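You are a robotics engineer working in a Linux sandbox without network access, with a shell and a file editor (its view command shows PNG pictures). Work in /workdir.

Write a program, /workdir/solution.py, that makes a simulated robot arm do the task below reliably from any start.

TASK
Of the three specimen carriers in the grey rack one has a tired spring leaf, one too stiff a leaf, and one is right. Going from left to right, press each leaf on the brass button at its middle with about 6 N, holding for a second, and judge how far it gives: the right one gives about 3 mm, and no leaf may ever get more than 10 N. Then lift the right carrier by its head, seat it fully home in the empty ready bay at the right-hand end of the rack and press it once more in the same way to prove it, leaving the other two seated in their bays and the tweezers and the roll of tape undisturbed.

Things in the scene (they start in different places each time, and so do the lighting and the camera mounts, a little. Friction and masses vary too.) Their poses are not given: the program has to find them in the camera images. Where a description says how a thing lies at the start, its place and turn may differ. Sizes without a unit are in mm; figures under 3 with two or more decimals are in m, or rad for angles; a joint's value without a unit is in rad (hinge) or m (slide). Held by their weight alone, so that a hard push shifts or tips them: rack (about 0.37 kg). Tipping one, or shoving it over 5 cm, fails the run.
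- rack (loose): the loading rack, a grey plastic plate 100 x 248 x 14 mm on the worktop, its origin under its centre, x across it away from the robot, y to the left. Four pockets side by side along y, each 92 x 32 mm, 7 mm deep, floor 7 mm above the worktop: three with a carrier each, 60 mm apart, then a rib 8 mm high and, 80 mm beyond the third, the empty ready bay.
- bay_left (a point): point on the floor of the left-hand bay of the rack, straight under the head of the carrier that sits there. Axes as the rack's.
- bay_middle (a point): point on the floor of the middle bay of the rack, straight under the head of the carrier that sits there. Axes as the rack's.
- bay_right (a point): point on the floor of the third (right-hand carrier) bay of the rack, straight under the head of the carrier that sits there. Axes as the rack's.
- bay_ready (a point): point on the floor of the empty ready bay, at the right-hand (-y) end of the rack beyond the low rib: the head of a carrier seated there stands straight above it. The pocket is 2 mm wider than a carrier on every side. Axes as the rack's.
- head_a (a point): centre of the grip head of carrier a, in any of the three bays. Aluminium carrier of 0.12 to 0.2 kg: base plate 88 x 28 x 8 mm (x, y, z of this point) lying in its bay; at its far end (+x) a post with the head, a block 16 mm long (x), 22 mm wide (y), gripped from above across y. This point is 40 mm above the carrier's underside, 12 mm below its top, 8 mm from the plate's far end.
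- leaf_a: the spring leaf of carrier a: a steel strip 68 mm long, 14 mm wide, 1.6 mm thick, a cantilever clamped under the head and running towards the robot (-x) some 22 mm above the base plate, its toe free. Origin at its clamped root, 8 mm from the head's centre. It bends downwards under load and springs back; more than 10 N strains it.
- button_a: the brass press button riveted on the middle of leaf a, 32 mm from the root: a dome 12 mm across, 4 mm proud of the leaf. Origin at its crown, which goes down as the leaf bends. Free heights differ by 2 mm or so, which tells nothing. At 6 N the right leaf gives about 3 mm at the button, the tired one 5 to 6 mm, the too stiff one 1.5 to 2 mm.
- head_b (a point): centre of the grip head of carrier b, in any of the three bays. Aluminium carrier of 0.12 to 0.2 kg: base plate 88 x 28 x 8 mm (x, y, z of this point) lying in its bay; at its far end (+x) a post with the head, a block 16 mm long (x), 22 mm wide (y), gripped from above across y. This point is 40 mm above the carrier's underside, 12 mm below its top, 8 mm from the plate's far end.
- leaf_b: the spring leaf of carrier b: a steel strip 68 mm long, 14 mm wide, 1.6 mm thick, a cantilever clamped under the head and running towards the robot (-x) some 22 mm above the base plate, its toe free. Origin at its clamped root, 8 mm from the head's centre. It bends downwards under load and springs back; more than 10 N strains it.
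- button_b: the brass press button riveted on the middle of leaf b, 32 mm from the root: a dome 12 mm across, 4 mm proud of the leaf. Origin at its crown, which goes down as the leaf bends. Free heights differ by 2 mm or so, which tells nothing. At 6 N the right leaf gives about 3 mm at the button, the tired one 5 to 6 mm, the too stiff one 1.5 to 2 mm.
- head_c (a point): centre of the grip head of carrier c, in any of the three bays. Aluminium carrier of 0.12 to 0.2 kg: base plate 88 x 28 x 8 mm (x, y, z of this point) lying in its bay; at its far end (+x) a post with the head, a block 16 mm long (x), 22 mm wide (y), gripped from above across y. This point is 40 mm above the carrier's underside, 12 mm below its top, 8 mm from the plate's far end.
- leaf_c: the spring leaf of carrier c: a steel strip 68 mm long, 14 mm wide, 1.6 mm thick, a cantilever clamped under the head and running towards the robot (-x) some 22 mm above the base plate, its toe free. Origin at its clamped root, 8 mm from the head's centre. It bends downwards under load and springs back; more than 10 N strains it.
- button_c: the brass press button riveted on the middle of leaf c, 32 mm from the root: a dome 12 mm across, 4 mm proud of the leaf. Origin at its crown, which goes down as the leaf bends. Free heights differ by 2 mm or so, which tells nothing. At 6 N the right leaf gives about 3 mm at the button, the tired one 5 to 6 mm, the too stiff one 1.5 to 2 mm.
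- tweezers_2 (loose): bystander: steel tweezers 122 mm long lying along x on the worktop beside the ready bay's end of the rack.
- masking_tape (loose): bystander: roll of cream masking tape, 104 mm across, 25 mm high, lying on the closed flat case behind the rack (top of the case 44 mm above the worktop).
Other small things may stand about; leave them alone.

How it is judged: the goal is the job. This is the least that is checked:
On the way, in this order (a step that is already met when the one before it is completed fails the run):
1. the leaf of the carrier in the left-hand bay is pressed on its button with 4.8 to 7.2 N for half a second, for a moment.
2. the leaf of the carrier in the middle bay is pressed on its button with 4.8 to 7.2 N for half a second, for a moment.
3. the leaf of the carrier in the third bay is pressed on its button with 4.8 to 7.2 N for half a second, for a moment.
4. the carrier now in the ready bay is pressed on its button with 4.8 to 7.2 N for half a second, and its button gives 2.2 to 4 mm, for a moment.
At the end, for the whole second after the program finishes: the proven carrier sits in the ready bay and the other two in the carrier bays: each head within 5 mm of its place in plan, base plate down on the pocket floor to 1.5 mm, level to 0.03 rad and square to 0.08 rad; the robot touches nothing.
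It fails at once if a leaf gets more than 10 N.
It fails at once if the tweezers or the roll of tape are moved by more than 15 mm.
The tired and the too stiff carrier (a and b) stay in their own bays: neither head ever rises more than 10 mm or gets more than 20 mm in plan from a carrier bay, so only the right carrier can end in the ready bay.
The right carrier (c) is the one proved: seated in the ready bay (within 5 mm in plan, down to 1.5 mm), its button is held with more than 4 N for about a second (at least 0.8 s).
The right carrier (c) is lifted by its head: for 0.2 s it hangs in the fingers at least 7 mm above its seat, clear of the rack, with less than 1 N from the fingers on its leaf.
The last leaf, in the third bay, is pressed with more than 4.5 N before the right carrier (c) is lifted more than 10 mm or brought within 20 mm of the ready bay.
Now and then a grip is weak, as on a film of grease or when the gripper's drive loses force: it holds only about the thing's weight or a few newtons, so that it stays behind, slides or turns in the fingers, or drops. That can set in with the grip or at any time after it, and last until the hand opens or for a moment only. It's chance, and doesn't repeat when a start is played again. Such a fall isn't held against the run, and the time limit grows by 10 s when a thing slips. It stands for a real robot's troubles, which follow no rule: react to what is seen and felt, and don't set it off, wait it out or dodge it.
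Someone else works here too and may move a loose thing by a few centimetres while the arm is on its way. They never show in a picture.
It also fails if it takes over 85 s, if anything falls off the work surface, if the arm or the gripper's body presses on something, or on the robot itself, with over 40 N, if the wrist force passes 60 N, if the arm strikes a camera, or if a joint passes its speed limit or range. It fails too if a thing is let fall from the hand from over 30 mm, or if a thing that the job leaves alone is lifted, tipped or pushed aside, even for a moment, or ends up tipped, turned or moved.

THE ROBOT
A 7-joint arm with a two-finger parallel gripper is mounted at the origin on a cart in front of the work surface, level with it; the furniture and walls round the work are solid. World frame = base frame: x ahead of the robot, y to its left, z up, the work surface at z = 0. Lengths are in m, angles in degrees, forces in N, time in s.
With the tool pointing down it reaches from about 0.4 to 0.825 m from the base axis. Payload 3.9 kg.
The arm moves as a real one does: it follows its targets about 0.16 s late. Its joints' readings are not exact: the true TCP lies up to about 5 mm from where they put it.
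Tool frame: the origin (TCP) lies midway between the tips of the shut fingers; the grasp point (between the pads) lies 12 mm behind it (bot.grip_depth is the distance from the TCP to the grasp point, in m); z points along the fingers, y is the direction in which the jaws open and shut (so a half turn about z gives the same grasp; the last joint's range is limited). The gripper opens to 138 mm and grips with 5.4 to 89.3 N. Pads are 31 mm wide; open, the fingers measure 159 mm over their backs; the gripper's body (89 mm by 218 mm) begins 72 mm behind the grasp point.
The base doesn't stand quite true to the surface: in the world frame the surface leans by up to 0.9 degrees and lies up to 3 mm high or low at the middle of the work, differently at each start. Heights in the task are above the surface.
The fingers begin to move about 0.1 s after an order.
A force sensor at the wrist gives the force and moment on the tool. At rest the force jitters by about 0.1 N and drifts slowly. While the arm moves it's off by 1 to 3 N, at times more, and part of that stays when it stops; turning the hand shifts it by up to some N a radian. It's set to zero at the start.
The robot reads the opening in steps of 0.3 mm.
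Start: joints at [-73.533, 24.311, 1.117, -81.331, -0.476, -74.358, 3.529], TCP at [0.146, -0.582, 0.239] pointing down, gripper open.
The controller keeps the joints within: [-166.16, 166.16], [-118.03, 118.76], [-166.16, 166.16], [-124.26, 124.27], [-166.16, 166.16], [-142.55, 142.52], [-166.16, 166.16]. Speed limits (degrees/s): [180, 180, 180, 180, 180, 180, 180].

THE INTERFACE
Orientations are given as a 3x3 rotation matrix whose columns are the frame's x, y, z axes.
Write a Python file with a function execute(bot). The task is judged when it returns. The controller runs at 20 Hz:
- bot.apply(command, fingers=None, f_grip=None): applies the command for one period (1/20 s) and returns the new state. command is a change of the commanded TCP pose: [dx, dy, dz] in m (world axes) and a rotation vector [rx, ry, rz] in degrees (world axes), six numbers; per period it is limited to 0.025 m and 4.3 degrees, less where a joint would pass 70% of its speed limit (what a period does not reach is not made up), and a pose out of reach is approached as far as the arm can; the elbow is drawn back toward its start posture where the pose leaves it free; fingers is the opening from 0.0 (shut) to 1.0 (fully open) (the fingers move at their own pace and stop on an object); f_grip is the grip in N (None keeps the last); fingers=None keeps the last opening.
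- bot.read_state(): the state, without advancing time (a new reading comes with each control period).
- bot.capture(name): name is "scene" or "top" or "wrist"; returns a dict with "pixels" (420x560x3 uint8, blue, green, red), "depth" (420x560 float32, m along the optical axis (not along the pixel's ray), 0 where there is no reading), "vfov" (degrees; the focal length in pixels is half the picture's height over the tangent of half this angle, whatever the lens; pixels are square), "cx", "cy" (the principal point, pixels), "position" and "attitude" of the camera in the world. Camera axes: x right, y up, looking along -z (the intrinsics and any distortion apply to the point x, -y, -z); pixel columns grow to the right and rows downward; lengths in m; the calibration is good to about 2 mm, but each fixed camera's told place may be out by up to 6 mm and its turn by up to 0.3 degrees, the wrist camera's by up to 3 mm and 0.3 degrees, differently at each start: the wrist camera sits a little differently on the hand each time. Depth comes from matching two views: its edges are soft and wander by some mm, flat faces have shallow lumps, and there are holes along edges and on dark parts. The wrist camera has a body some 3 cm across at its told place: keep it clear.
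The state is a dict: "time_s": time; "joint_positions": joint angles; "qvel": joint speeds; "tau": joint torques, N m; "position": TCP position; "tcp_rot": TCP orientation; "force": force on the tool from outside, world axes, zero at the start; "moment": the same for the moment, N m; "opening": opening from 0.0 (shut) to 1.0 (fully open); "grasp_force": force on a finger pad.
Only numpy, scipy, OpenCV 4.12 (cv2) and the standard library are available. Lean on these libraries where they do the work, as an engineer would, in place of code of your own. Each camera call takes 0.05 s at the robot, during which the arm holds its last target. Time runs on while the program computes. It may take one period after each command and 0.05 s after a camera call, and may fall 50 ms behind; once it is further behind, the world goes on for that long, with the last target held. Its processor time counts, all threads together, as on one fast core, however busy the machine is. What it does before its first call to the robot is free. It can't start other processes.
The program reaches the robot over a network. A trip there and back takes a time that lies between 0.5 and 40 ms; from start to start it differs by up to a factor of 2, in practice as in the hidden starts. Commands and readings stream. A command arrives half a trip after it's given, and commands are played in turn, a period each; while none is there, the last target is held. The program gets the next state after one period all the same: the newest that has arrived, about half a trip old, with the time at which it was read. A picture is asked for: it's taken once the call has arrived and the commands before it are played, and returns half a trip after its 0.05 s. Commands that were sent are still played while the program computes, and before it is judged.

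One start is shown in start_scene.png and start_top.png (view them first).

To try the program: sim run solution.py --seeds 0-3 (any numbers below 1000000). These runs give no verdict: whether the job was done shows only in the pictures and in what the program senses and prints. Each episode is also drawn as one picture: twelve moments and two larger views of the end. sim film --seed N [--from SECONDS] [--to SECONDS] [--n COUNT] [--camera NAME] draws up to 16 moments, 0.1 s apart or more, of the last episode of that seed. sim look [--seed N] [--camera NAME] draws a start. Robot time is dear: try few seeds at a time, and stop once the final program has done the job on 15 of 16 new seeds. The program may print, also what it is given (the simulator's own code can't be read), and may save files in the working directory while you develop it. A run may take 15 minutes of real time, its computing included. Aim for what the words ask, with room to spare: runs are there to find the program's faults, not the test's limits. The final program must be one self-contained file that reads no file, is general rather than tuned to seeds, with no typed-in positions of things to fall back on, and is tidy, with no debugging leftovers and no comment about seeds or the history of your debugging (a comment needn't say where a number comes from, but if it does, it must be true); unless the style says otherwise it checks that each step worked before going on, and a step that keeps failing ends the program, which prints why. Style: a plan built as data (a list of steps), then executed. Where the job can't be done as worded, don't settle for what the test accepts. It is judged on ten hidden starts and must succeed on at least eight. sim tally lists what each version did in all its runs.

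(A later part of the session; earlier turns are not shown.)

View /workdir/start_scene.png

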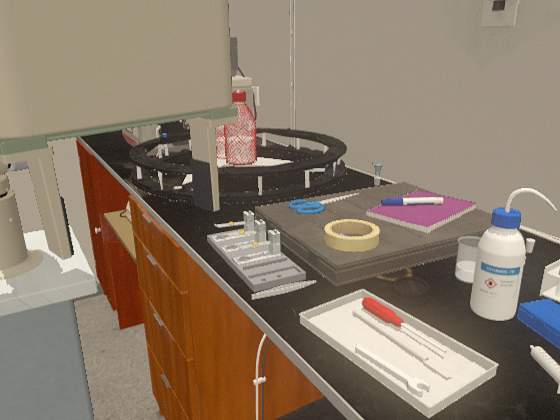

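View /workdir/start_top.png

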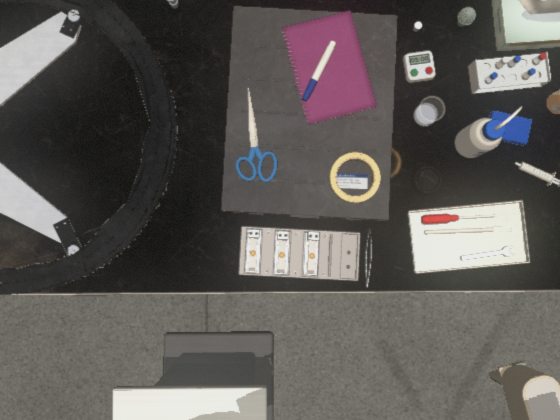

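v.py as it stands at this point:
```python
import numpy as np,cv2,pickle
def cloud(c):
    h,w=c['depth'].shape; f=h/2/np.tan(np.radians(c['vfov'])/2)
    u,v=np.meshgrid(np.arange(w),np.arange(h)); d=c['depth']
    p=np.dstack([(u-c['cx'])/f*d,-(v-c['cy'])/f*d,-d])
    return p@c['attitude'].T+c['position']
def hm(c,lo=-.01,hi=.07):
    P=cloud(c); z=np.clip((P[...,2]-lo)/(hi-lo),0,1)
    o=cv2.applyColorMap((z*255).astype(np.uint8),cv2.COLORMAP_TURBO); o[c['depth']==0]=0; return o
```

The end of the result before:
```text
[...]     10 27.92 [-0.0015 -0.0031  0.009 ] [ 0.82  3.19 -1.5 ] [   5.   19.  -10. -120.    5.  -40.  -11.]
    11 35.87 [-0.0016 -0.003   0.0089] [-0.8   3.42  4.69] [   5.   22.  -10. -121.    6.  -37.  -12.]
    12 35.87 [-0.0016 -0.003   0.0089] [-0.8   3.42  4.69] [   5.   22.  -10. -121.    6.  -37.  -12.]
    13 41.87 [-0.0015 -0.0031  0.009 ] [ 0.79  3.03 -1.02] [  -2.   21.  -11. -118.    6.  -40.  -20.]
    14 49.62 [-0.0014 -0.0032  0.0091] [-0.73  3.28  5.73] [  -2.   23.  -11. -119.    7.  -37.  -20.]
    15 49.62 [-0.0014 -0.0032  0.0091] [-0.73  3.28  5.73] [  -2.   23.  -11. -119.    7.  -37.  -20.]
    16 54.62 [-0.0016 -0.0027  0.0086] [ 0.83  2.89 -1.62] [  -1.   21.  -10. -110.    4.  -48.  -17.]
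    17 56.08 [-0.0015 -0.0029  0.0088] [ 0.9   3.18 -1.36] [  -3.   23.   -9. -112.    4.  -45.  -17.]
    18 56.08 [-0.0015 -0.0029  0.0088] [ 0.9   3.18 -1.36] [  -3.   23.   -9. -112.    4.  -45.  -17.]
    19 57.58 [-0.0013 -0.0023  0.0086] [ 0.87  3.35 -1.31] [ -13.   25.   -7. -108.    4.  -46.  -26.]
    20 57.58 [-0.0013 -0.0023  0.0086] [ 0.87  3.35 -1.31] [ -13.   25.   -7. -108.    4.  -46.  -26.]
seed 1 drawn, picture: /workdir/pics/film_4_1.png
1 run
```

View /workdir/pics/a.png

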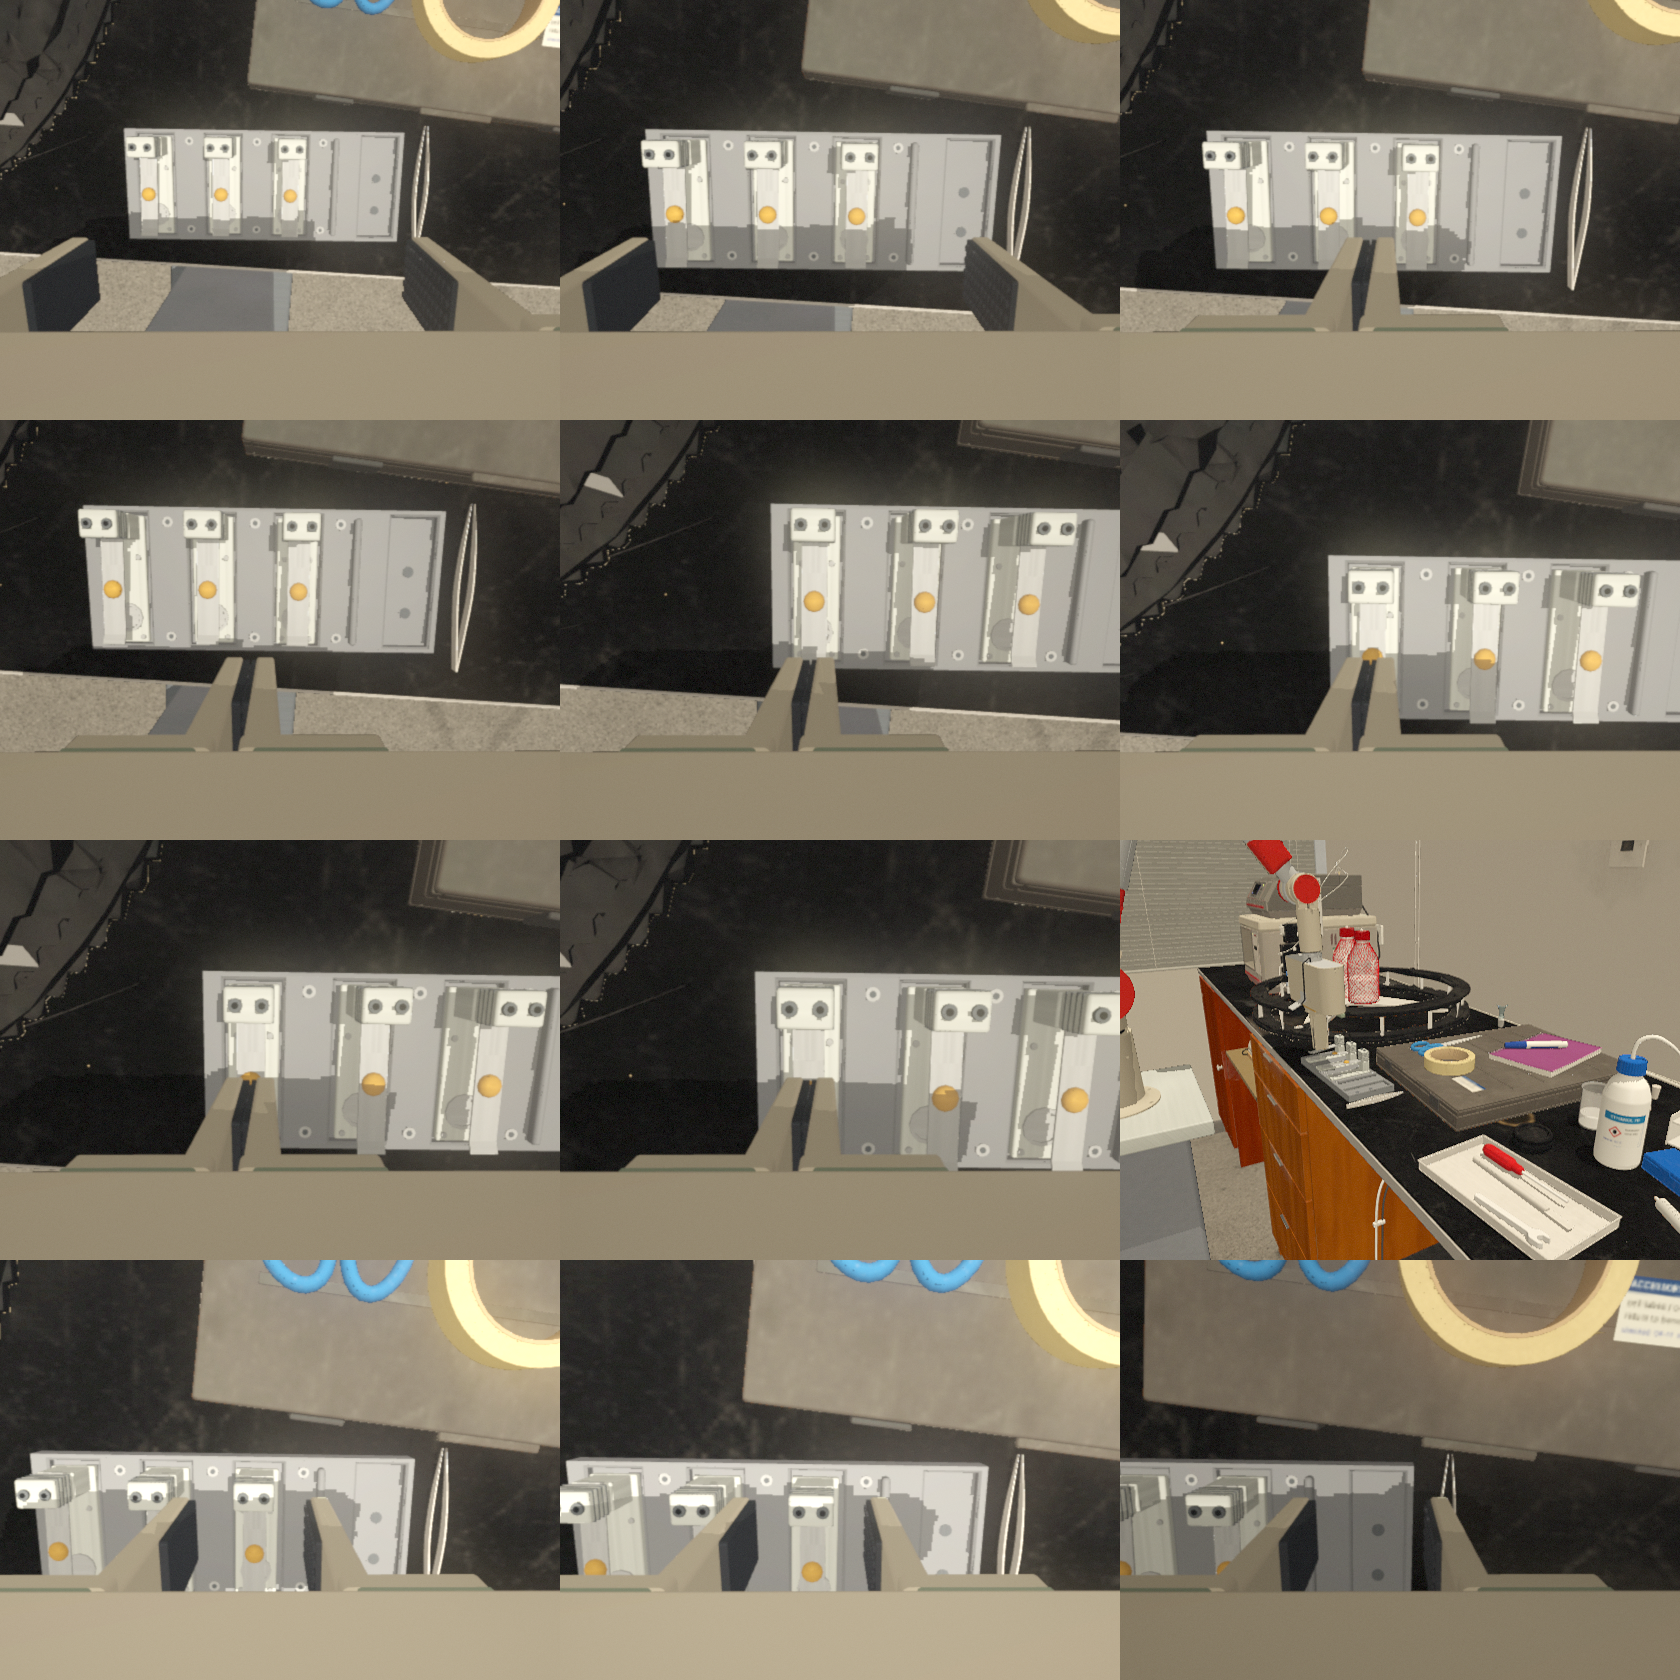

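```bash
cd /workdir; cat >> v.py <<'E'
def plot(series,W=800,H=400,title=''):
    im=np.full((H,W,3),255,np.uint8)
    xs=np.concatenate([s[0] for s in series]);ys=np.concatenate([s[1] for s in series])
    x0,x1,y0,y1=xs.min(),xs.max(),ys.min(),ys.max()+1e-9
    for t in np.linspace(0,1,6):
        y=int(H-20-t*(H-40));x=int(50+t*(W-90))
        cv2.line(im,(50,y),(W-40,y),(220,)*3);cv2.line(im,(x,20),(x,H-20),(220,)*3)
        cv2.putText(im,'%.2f'%(y0+t*(y1-y0)),(0,y),0,.4,(0,0,0));cv2.putText(im,'%.2f'%(x0+t*(x1-x0)),(x-15,H-4),0,.4,(0,0,0))
    cv2.putText(im,title,(60,14),0,.5,(0,0,0))
    for (x,y),c in zip(series,[(0,0,255),(0,160,0),(255,0,0),(0,0,0),(200,0,200),(0,160,200)]*5):
        p=np.c_[50+(np.array(x)-x0)/(x1-x0)*(W-90),H-20-(np.array(y)-y0)/(y1-y0)*(H-40)].astype(np.int32)
        cv2.polylines(im,[p],False,c,1,cv2.LINE_AA)
    return im
E
python3 -c "
from v import *
from scipy.spatial.transform import Rotation as Rot
L,I=pickle.load(open('data/p1_0.pkl','rb'))
g=lambda k:np.array([l[k] for l in L])
t,p,F,M,cp=g('time_s'),g('position'),g('force'),g('moment'),g('cp')
a=plot([(t,F[:,i]) for i in range(3)],1600,title='F')
b=plot([(t,(p-cp)[:,i].clip(-.005,.012)*1e3) for i in range(3)],1600,title='err')
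S=[(t>a0)&(t<b0) for a0,b0 in((13,24.5),(28,38.5),(42,52))]
c=plot([(p[m,2]*1e3,F[m,2]) for m in S],title='F z');d=plot([(t,M[:,i]) for i in range(3)],title='M')
cv2.imwrite('pics/a.png',np.vstack([a,b,np.hstack([c,d])]))
for k in (0,1,2,3,5,8,12,20,80,200,400,800): print(t[k],(p-cp)[k].round(4),Rot.from_matrix(L[k]['tcp_rot']@L[k]['cR'].T).as_rotvec(degrees=True).round(2),L[k]['opening'],L[k]['grasp_force'])
print(g('opening')[90:135].round(3))
for c in I[1:]: s=c['s'];print(s['position'].round(4),s['joint_positions'][3].round(1),(s['tcp_rot'].T@(c['position']-s['position'])).round(4))
"
```

View /workdir/pics/a.png

```text
0.1 [-0.0004  0.0003 -0.0013] [ 0.12  0.02 -0.04] 0.9994185201337404 0.0
0.15 [-0.0004  0.      0.0001] [ 0.04  0.02 -0.06] 0.9994185201337404 0.0
0.2 [-0.0005 -0.0004 -0.0005] [ 0.06  0.01 -0.12] 0.9994185201337404 0.0
0.25 [-0.001  -0.0013 -0.0009] [ 0.06  0.01 -0.25] 0.9994185201337404 0.0
0.35 [-0.0022 -0.0042 -0.0001] [ 0.    0.01 -0.55] 0.9994185201337404 0.0
0.5 [-0.0047 -0.0118  0.0056] [-0.53  0.02 -1.2 ] 0.9994185201337404 0.0
0.7 [-0.0114 -0.0205  0.0091] [-0.82  0.08 -2.68] 0.9994185201337404 0.0
1.1 [-0.0226 -0.0392  0.0118] [-0.93 -0.07 -5.75] 0.9994185201337404 0.0
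4.15 [ 0.001  -0.0023  0.0317] [-0.15 -1.09  0.14] 0.9994185201337404 0.0
10.3583 [-0.0026 -0.0034  0.0091] [-0.32 -0.86  0.14] 0.003997674080534961 0.0
20.4583 [-0.0015 -0.0031  0.0094] [-0.31 -0.88  0.17] 0.003997674080534961 2.297142371535301
40.7167 [-0.0022 -0.0041  0.0121] [-0.31 -0.82 -0.01] 0.003997674080534961 0.0
[0.999 0.999 0.999 0.999 0.999 0.999 0.999 0.999 0.957 0.877 0.786 0.69
 0.592 0.492 0.394 0.296 0.196 0.098 0.034 0.012 0.004 0.004 0.004 0.004
 0.004 0.004 0.004 0.004 0.004 0.004 0.004 0.004 0.004 0.004 0.004 0.004
 0.004 0.004 0.004 0.004 0.004 0.004 0.004 0.004 0.004]
[ 0.4211 -0.0865  0.2089] -111.7 [ 0.065   0.0102 -0.1793]
[ 0.4204 -0.0858  0.1286] -117.5 [ 0.0653  0.0103 -0.1796]
[ 0.4215 -0.0855  0.1289] -116.6 [ 0.0651  0.0103 -0.1793]
[ 0.3911 -0.0872  0.1291] -119.9 [ 0.0652  0.0103 -0.1793]
[0.3878 0.0049 0.0891] -123.6 [ 0.0651  0.0102 -0.1794]
[0.4175 0.0061 0.0789] -120.3 [ 0.065   0.0102 -0.1793]
[0.4146 0.006  0.0595] -121.7 [ 0.0651  0.0102 -0.1794]
[0.4146 0.0059 0.0371] -122.7 [ 0.0651  0.0102 -0.1794]
[0.4146 0.0059 0.0371] -122.7 [-0.3944  0.9843 -0.3697]
[ 0.4177 -0.0543  0.0601] -120.3 [ 0.0651  0.0103 -0.1794]
[ 0.4177 -0.0542  0.0401] -121.3 [ 0.065   0.0102 -0.1793]
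[ 0.4177 -0.0542  0.0401] -121.3 [-0.3939  0.9241 -0.3672]
[ 0.4196 -0.1125  0.0584] -118.3 [ 0.0651  0.0102 -0.1794]
[ 0.4197 -0.1126  0.0392] -119.3 [ 0.0651  0.0103 -0.1794]
[ 0.4197 -0.1126  0.0392] -119.3 [-0.3924  0.8658 -0.3683]
[ 0.4625 -0.1099  0.0986] -110.5 [ 0.065   0.0101 -0.1794]
[ 0.4625 -0.1098  0.0738] -112.1 [ 0.0651  0.0102 -0.1794]
[ 0.4625 -0.1098  0.0737] -112.1 [-0.4357  0.8656 -0.3352]
[ 0.4673 -0.1893  0.0736] -108.1 [ 0.065   0.0102 -0.1794]
[ 0.4673 -0.1894  0.0735] -108.1 [-0.4368  0.7853 -0.3358]
```

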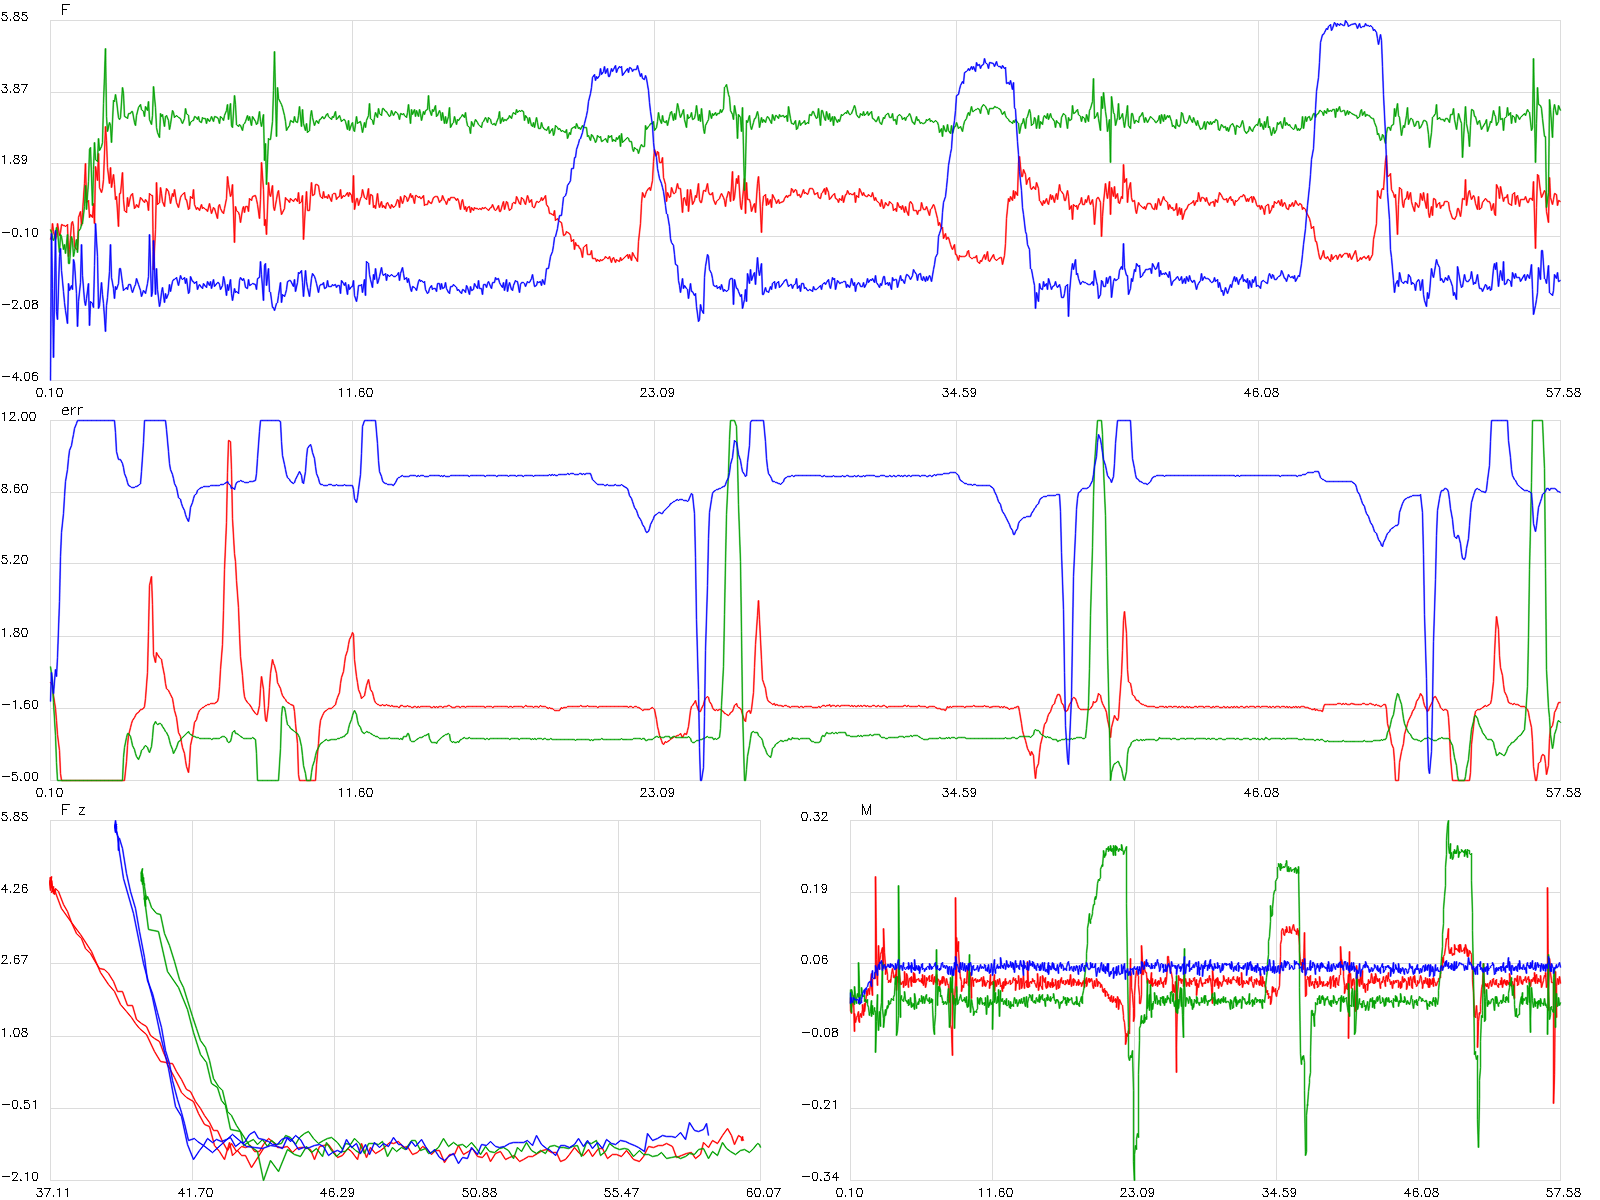

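```bash
cd /workdir; cat >> v.py <<'E'
def proj(c,P):
    f=210/np.tan(np.radians(c['vfov'])/2);q=(P-c['position'])@c['attitude']
    return np.stack([c['cx']+f*q[...,0]/-q[...,2],c['cy']-f*q[...,1]/-q[...,2]],-1)
def ray(c,uv):
    f=210/np.tan(np.radians(c['vfov'])/2);uv=np.array(uv,float)
    return np.stack([(uv[...,0]-c['cx'])/f,-(uv[...,1]-c['cy'])/f,-np.ones(uv.shape[:-1])],-1)@c['attitude'].T
E
python3 -c "
from v import *
L,I=pickle.load(open('data/p1_0.pkl','rb'))
z=lambda im,k=3:cv2.resize(im,None,fx=k,fy=k,interpolation=cv2.INTER_CUBIC)
a=np.hstack([z(I[4]['pixels'][70:330,150:430]),z(hm(I[4],0,.07)[70:330,150:430])])
b=np.hstack([z(I[17]['pixels'][140:340,130:410]),z(hm(I[17],0,.1)[140:340,130:410])])
cv2.imwrite('pics/a.png',np.vstack([a,b]))
for k in (3,4,5):
  c=I[k];s=c['s'];P=(cloud(c)-s['position'])@s['tcp_rot']
  for r in range(236,330,8): print(r,(np.median(P[r,232:262],0)*1e3).round(1),(np.median(P[r,256:266],0)*1e3).round(1))
  print(proj(c,s['position']),proj(c,s['position']+s['tcp_rot']@[.0155,0,0]))
for k in (2,3,4,5,6,17):
  c=I[k];P=cloud(c);g=cv2.cvtColor(c['pixels'],cv2.COLOR_BGR2GRAY)
  m=(g<120)&(P[...,2]>.05)&(P[...,2]<.066)&(c['depth']>0)&(P[...,0]<.48)
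  n,l,st,ce=cv2.connectedComponentsWithStats(m.astype(np.uint8))
  for j in range(1,n):
    if 15<st[j,4]<150: 
      zz=np.median(P[l==j][:,2]);r=ray(c,ce[j]);print(k,st[j,4],ce[j].round(1),round(zz*1e3,1),((c['position']+r*(.059-c['position'][2])/r[2])*1e3).round(1))
"
```

View /workdir/pics/a.png

```text
236 [-12.3  -9.3  85.7] [  65.1   10.3 -179.3]
244 [ 12.3  -3.2 -10.6] [ 12.3   3.2 -10.7]
252 [ 12.1  -2.2 -20.7] [ 12.6   3.7 -22.2]
260 [ 12.3  -1.5 -30.6] [ 13.3   4.1 -33.5]
268 [ 12.3  -0.8 -39.1] [ 13.2   4.4 -41.6]
276 [ 12.2  -0.2 -46.6] [ 13.3   4.7 -49.4]
284 [ 11.4   0.2 -51.5] [ 13.    4.9 -55.4]
292 [ 10.4   0.5 -55.7] [ 12.8   5.2 -61.1]
300 [  8.6   0.6 -57.7] [ 12.9   5.4 -66.9]
308 [ 10.    1.2 -66.1] [ 13.1   5.6 -72.5]
316 [ 17.6   2.8 -86.1] [ 18.3   6.3 -87.5]
324 [ 17.8   3.6 -90.6] [ 18.3   6.4 -91.5]
[254.57655936 262.87009956] [254.10596345 229.92472776]
236 [-17.   -9.4 102.4] [  65.2   10.3 -179.3]
244 [ 12.5  -2.9 -11. ] [ 12.6   3.3 -11.3]
252 [ 12.4  -2.3 -21.2] [ 12.9   3.7 -22.7]
260 [ 12.3  -1.5 -30.5] [ 13.2   4.1 -32.9]
268 [ 12.3  -0.8 -38.9] [ 12.9   4.4 -40.6]
276 [ 12.4  -0.2 -46.7] [ 13.3   4.7 -49. ]
284 [ 11.6   0.1 -51.7] [ 13.2   5.  -55.4]
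292 [  9.7   0.3 -53.7] [ 13.2   5.2 -61.7]
300 [ 11.    1.3 -62.7] [ 13.4   5.4 -67.7]
308 [ 11.8   1.5 -69.5] [ 13.4   5.7 -73. ]
316 [ 17.4   3.  -85.5] [ 17.8   6.2 -86.3]
324 [ 17.8   3.1 -90.3] [ 18.1   6.3 -90.8]
[254.55933635 263.16532063] [254.09091358 230.2289883 ]
236 [ 0.3 -1.8 42.4] [ 1.1  1.2 39.8]
244 [12.1 -3.  -9.9] [ 12.4   3.2 -11. ]
252 [ 12.1  -2.3 -20.7] [ 12.8   3.6 -22.9]
260 [ 12.2  -1.6 -30.5] [ 13.1   4.  -32.9]
268 [ 12.2  -0.8 -38.8] [ 12.7   4.3 -40.4]
276 [ 12.4  -0.3 -47. ] [ 12.9   4.6 -48.2]
284 [ 11.5   0.4 -51.8] [ 13.    4.9 -55.3]
292 [  9.5   0.2 -53.5] [ 13.    5.1 -61.5]
300 [  8.    0.4 -56.4] [ 12.9   5.3 -66.9]
308 [ 11.2   1.4 -68.7] [ 12.9   5.5 -72.2]
316 [ 17.4   2.7 -85.7] [ 18.2   6.2 -87.4]
324 [ 17.4   3.  -89.8] [ 18.1   6.3 -91.2]
[254.72372362 262.9003369 ] [254.26554995 229.96364677]
2 23 [ 88. 154.] 59.8 [458.7  17.9  59. ]
2 22 [107.5 154.1] 59.4 [459.3   6.4  59. ]
2 19 [191.2 154.8] 59.5 [461.7 -43.1  59. ]
2 17 [210.6 155.1] 59.7 [462.2 -54.6  59. ]
3 18 [ 89.1 155.4] 59.3 [458.7  17.9  59. ]
3 21 [108.9 155.8] 60.0 [459.2   6.2  59. ]
3 17 [192.  156.4] 60.0 [461.7 -43.1  59. ]
4 36 [119.9 105.1] 52.2 [458.6  -2.5  59. ]
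4 27 [ 85.1 102.5] 59.7 [458.9  17.5  59. ]
4 28 [105.2 102.8] 59.8 [459.4   5.9  59. ]
4 20 [190.8 103.2] 59.7 [462.  -43.5  59. ]
4 18 [210.7 103.9] 60.2 [462.4 -55.1  59. ]
5 16 [14.4 78.8] 57.7 [463.7 125.6  59. ]
5 43 [468.4 106.7] 52.2 [463.7 -95.1  59. ]
5 26 [240.2 103.8] 59.8 [458.4  16.7  59. ]
5 24 [264.  104.3] 59.7 [458.9   5.1  59. ]
5 25 [365.1 105.2] 59.9 [461.4 -44.3  59. ]
5 26 [389.  105.5] 59.7 [462.  -56.1  59. ]
5 29 [484.8 107.9] 59.9 [ 463.7 -103.3   59. ]
5 31 [508.4 108.5] 59.9 [ 464.1 -115.    59. ]
6 23 [237.9 167.2] 59.8 [458.3  16.9  59. ]
6 18 [262.1 167.7] 59.8 [458.7   5.3  59. ]
6 18 [365.1 168.3] 59.8 [461.2 -44.2  59. ]
6 16 [389.5 168.5] 59.8 [461.8 -55.9  59. ]
6 22 [487.1 170.9] 59.9 [ 463.3 -103.1   59. ]
6 24 [511.1 171.1] 60.2 [ 463.9 -114.8   59. ]
17 72 [ 17.7 249.8] 59.7 [457.7   5.8  59. ]
17 79 [118.9 251.2] 60.2 [459.7 -43.1  59. ]
17 65 [142.6 251.5] 59.9 [460.2 -54.7  59. ]
17 45 [238. 253.] 59.7 [ 462.  -101.1   59. ]
17 46 [262.  253.1] 60.1 [ 462.6 -112.8   59. ]
```

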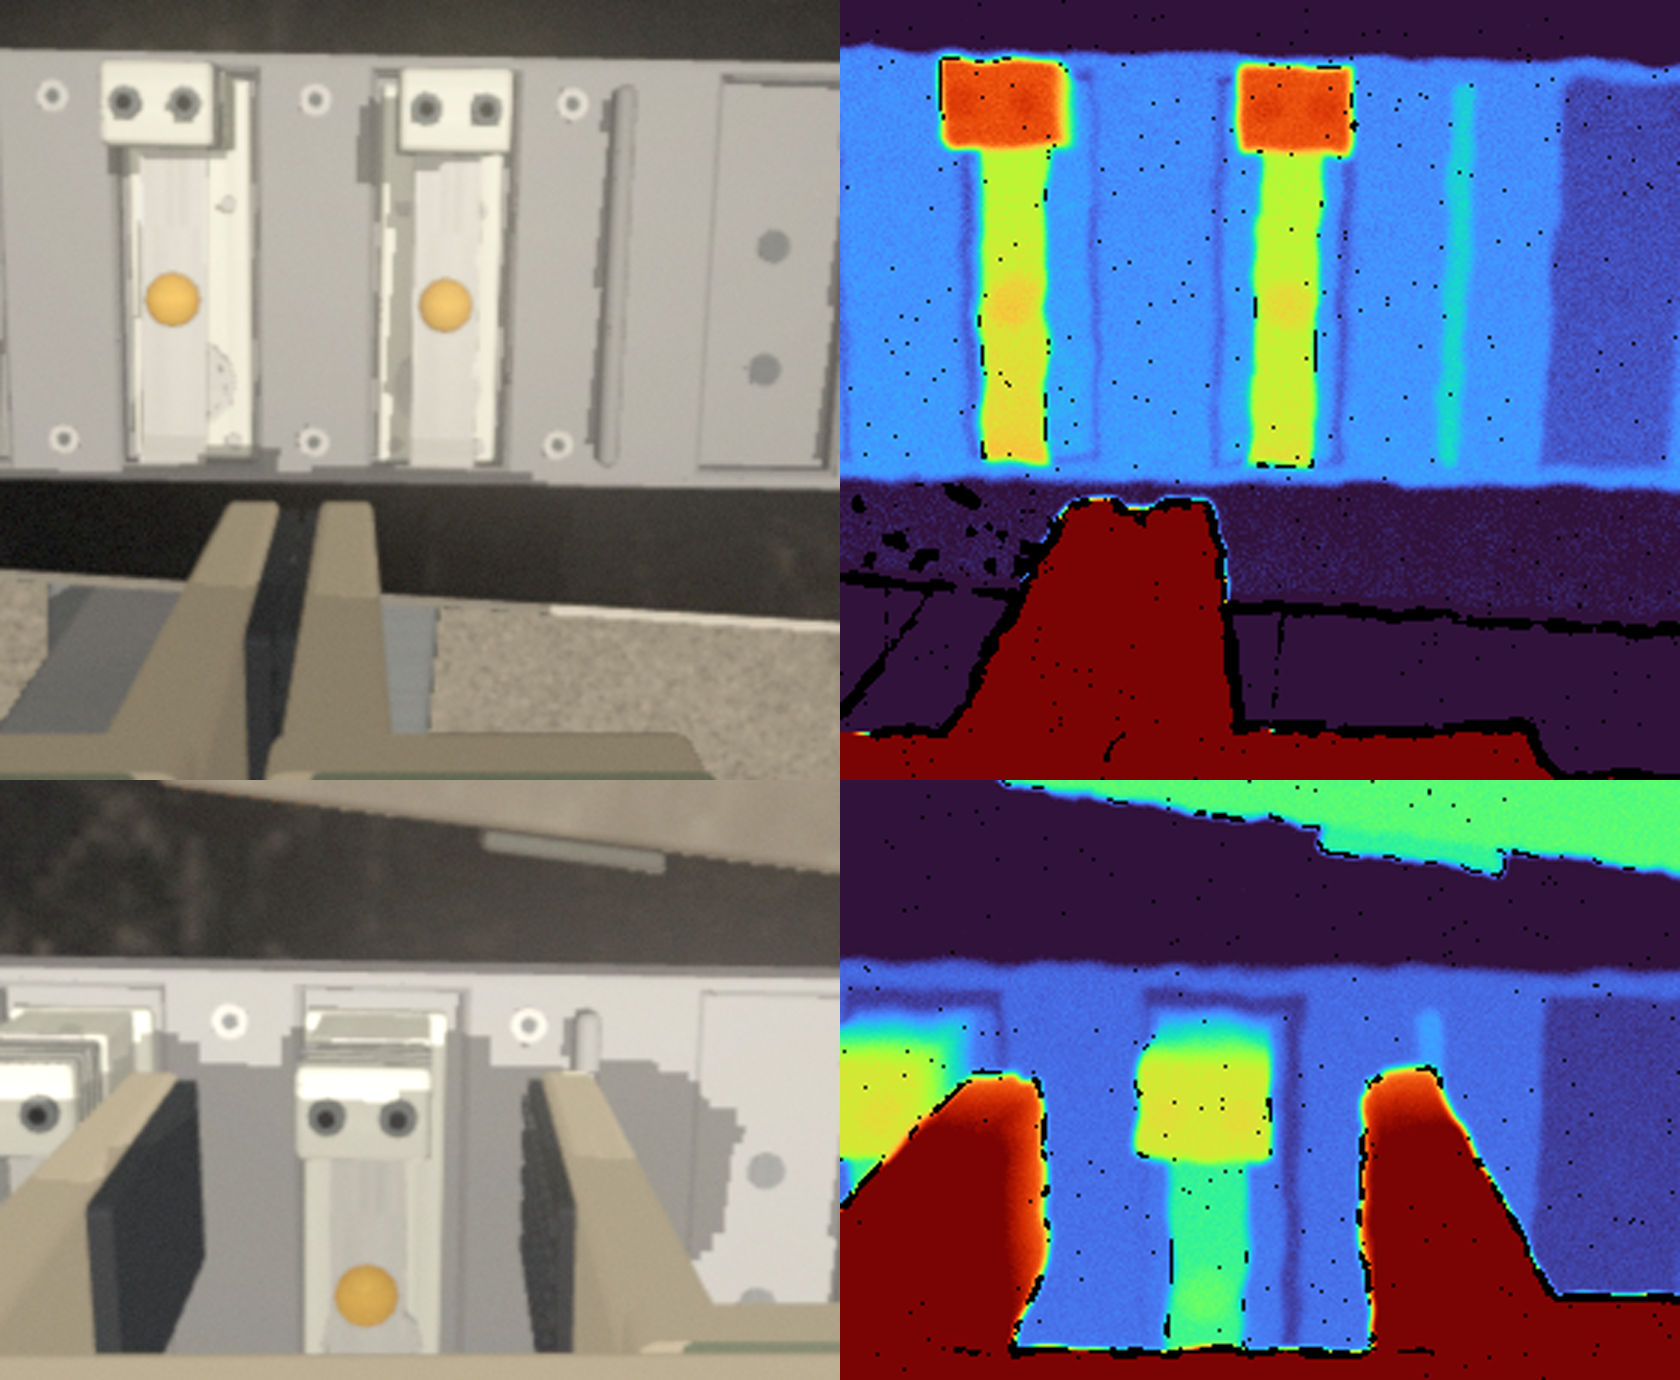

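```bash
cd /workdir; python3 -c "
from v import *
L,I=pickle.load(open('data/p1_0.pkl','rb'))
im=np.full((1000,1500,3),255,np.uint8)
for k,h,col in ((17,[.4623,-.107,.047],(0,0,255)),(16,[.4623,-.107,.047],(0,160,0)),(4,[.464,-.1085,.047],(255,0,0))):
  c=I[k];P=cloud(c)[c['depth']>0];yaw=.056;R=np.array([[np.cos(yaw),-np.sin(yaw),0],[np.sin(yaw),np.cos(yaw),0],[0,0,1]])
  Q=(P-h)@R*1e3;Q=Q[(abs(Q[:,1])<4)&(abs(Q[:,0]+30)<60)&(abs(Q[:,2]+15)<40)]
  for q in Q: cv2.circle(im,(int(1100+q[0]*12),int(300-q[2]*12)),1,col,-1)
for x in range(-90,31,10): cv2.line(im,(1100+x*12,0),(1100+x*12,1000),(200,)*3);cv2.putText(im,str(x),(1100+x*12,15),0,.5,0)
for z in range(-50,21,10): cv2.line(im,(0,300-z*12),(1500,300-z*12),(200,)*3);cv2.putText(im,str(z),(0,300-z*12),0,.5,0)
c=I[4];X,Y=np.meshgrid(np.arange(70,-70,-.2),np.arange(150,-150,-.2),indexing='ij')
W=np.dstack([X,Y,0*X])/1e3@R.T+[.4268,-.0907,.0145];uv=proj(c,W).astype(np.float32)
o=cv2.remap(c['pixels'],uv[...,0],uv[...,1],cv2.INTER_LINEAR)
cv2.rectangle(o,(750-620,100),(750+620,600),(0,0,255))
for y in (100,40,-20,-100): cv2.rectangle(o,(750-5*y-80,120),(750-5*y+80,580),(255,0,0))
cv2.imwrite('pics/a.png',np.vstack([im,o]))
"
```

View /workdir/pics/a.png

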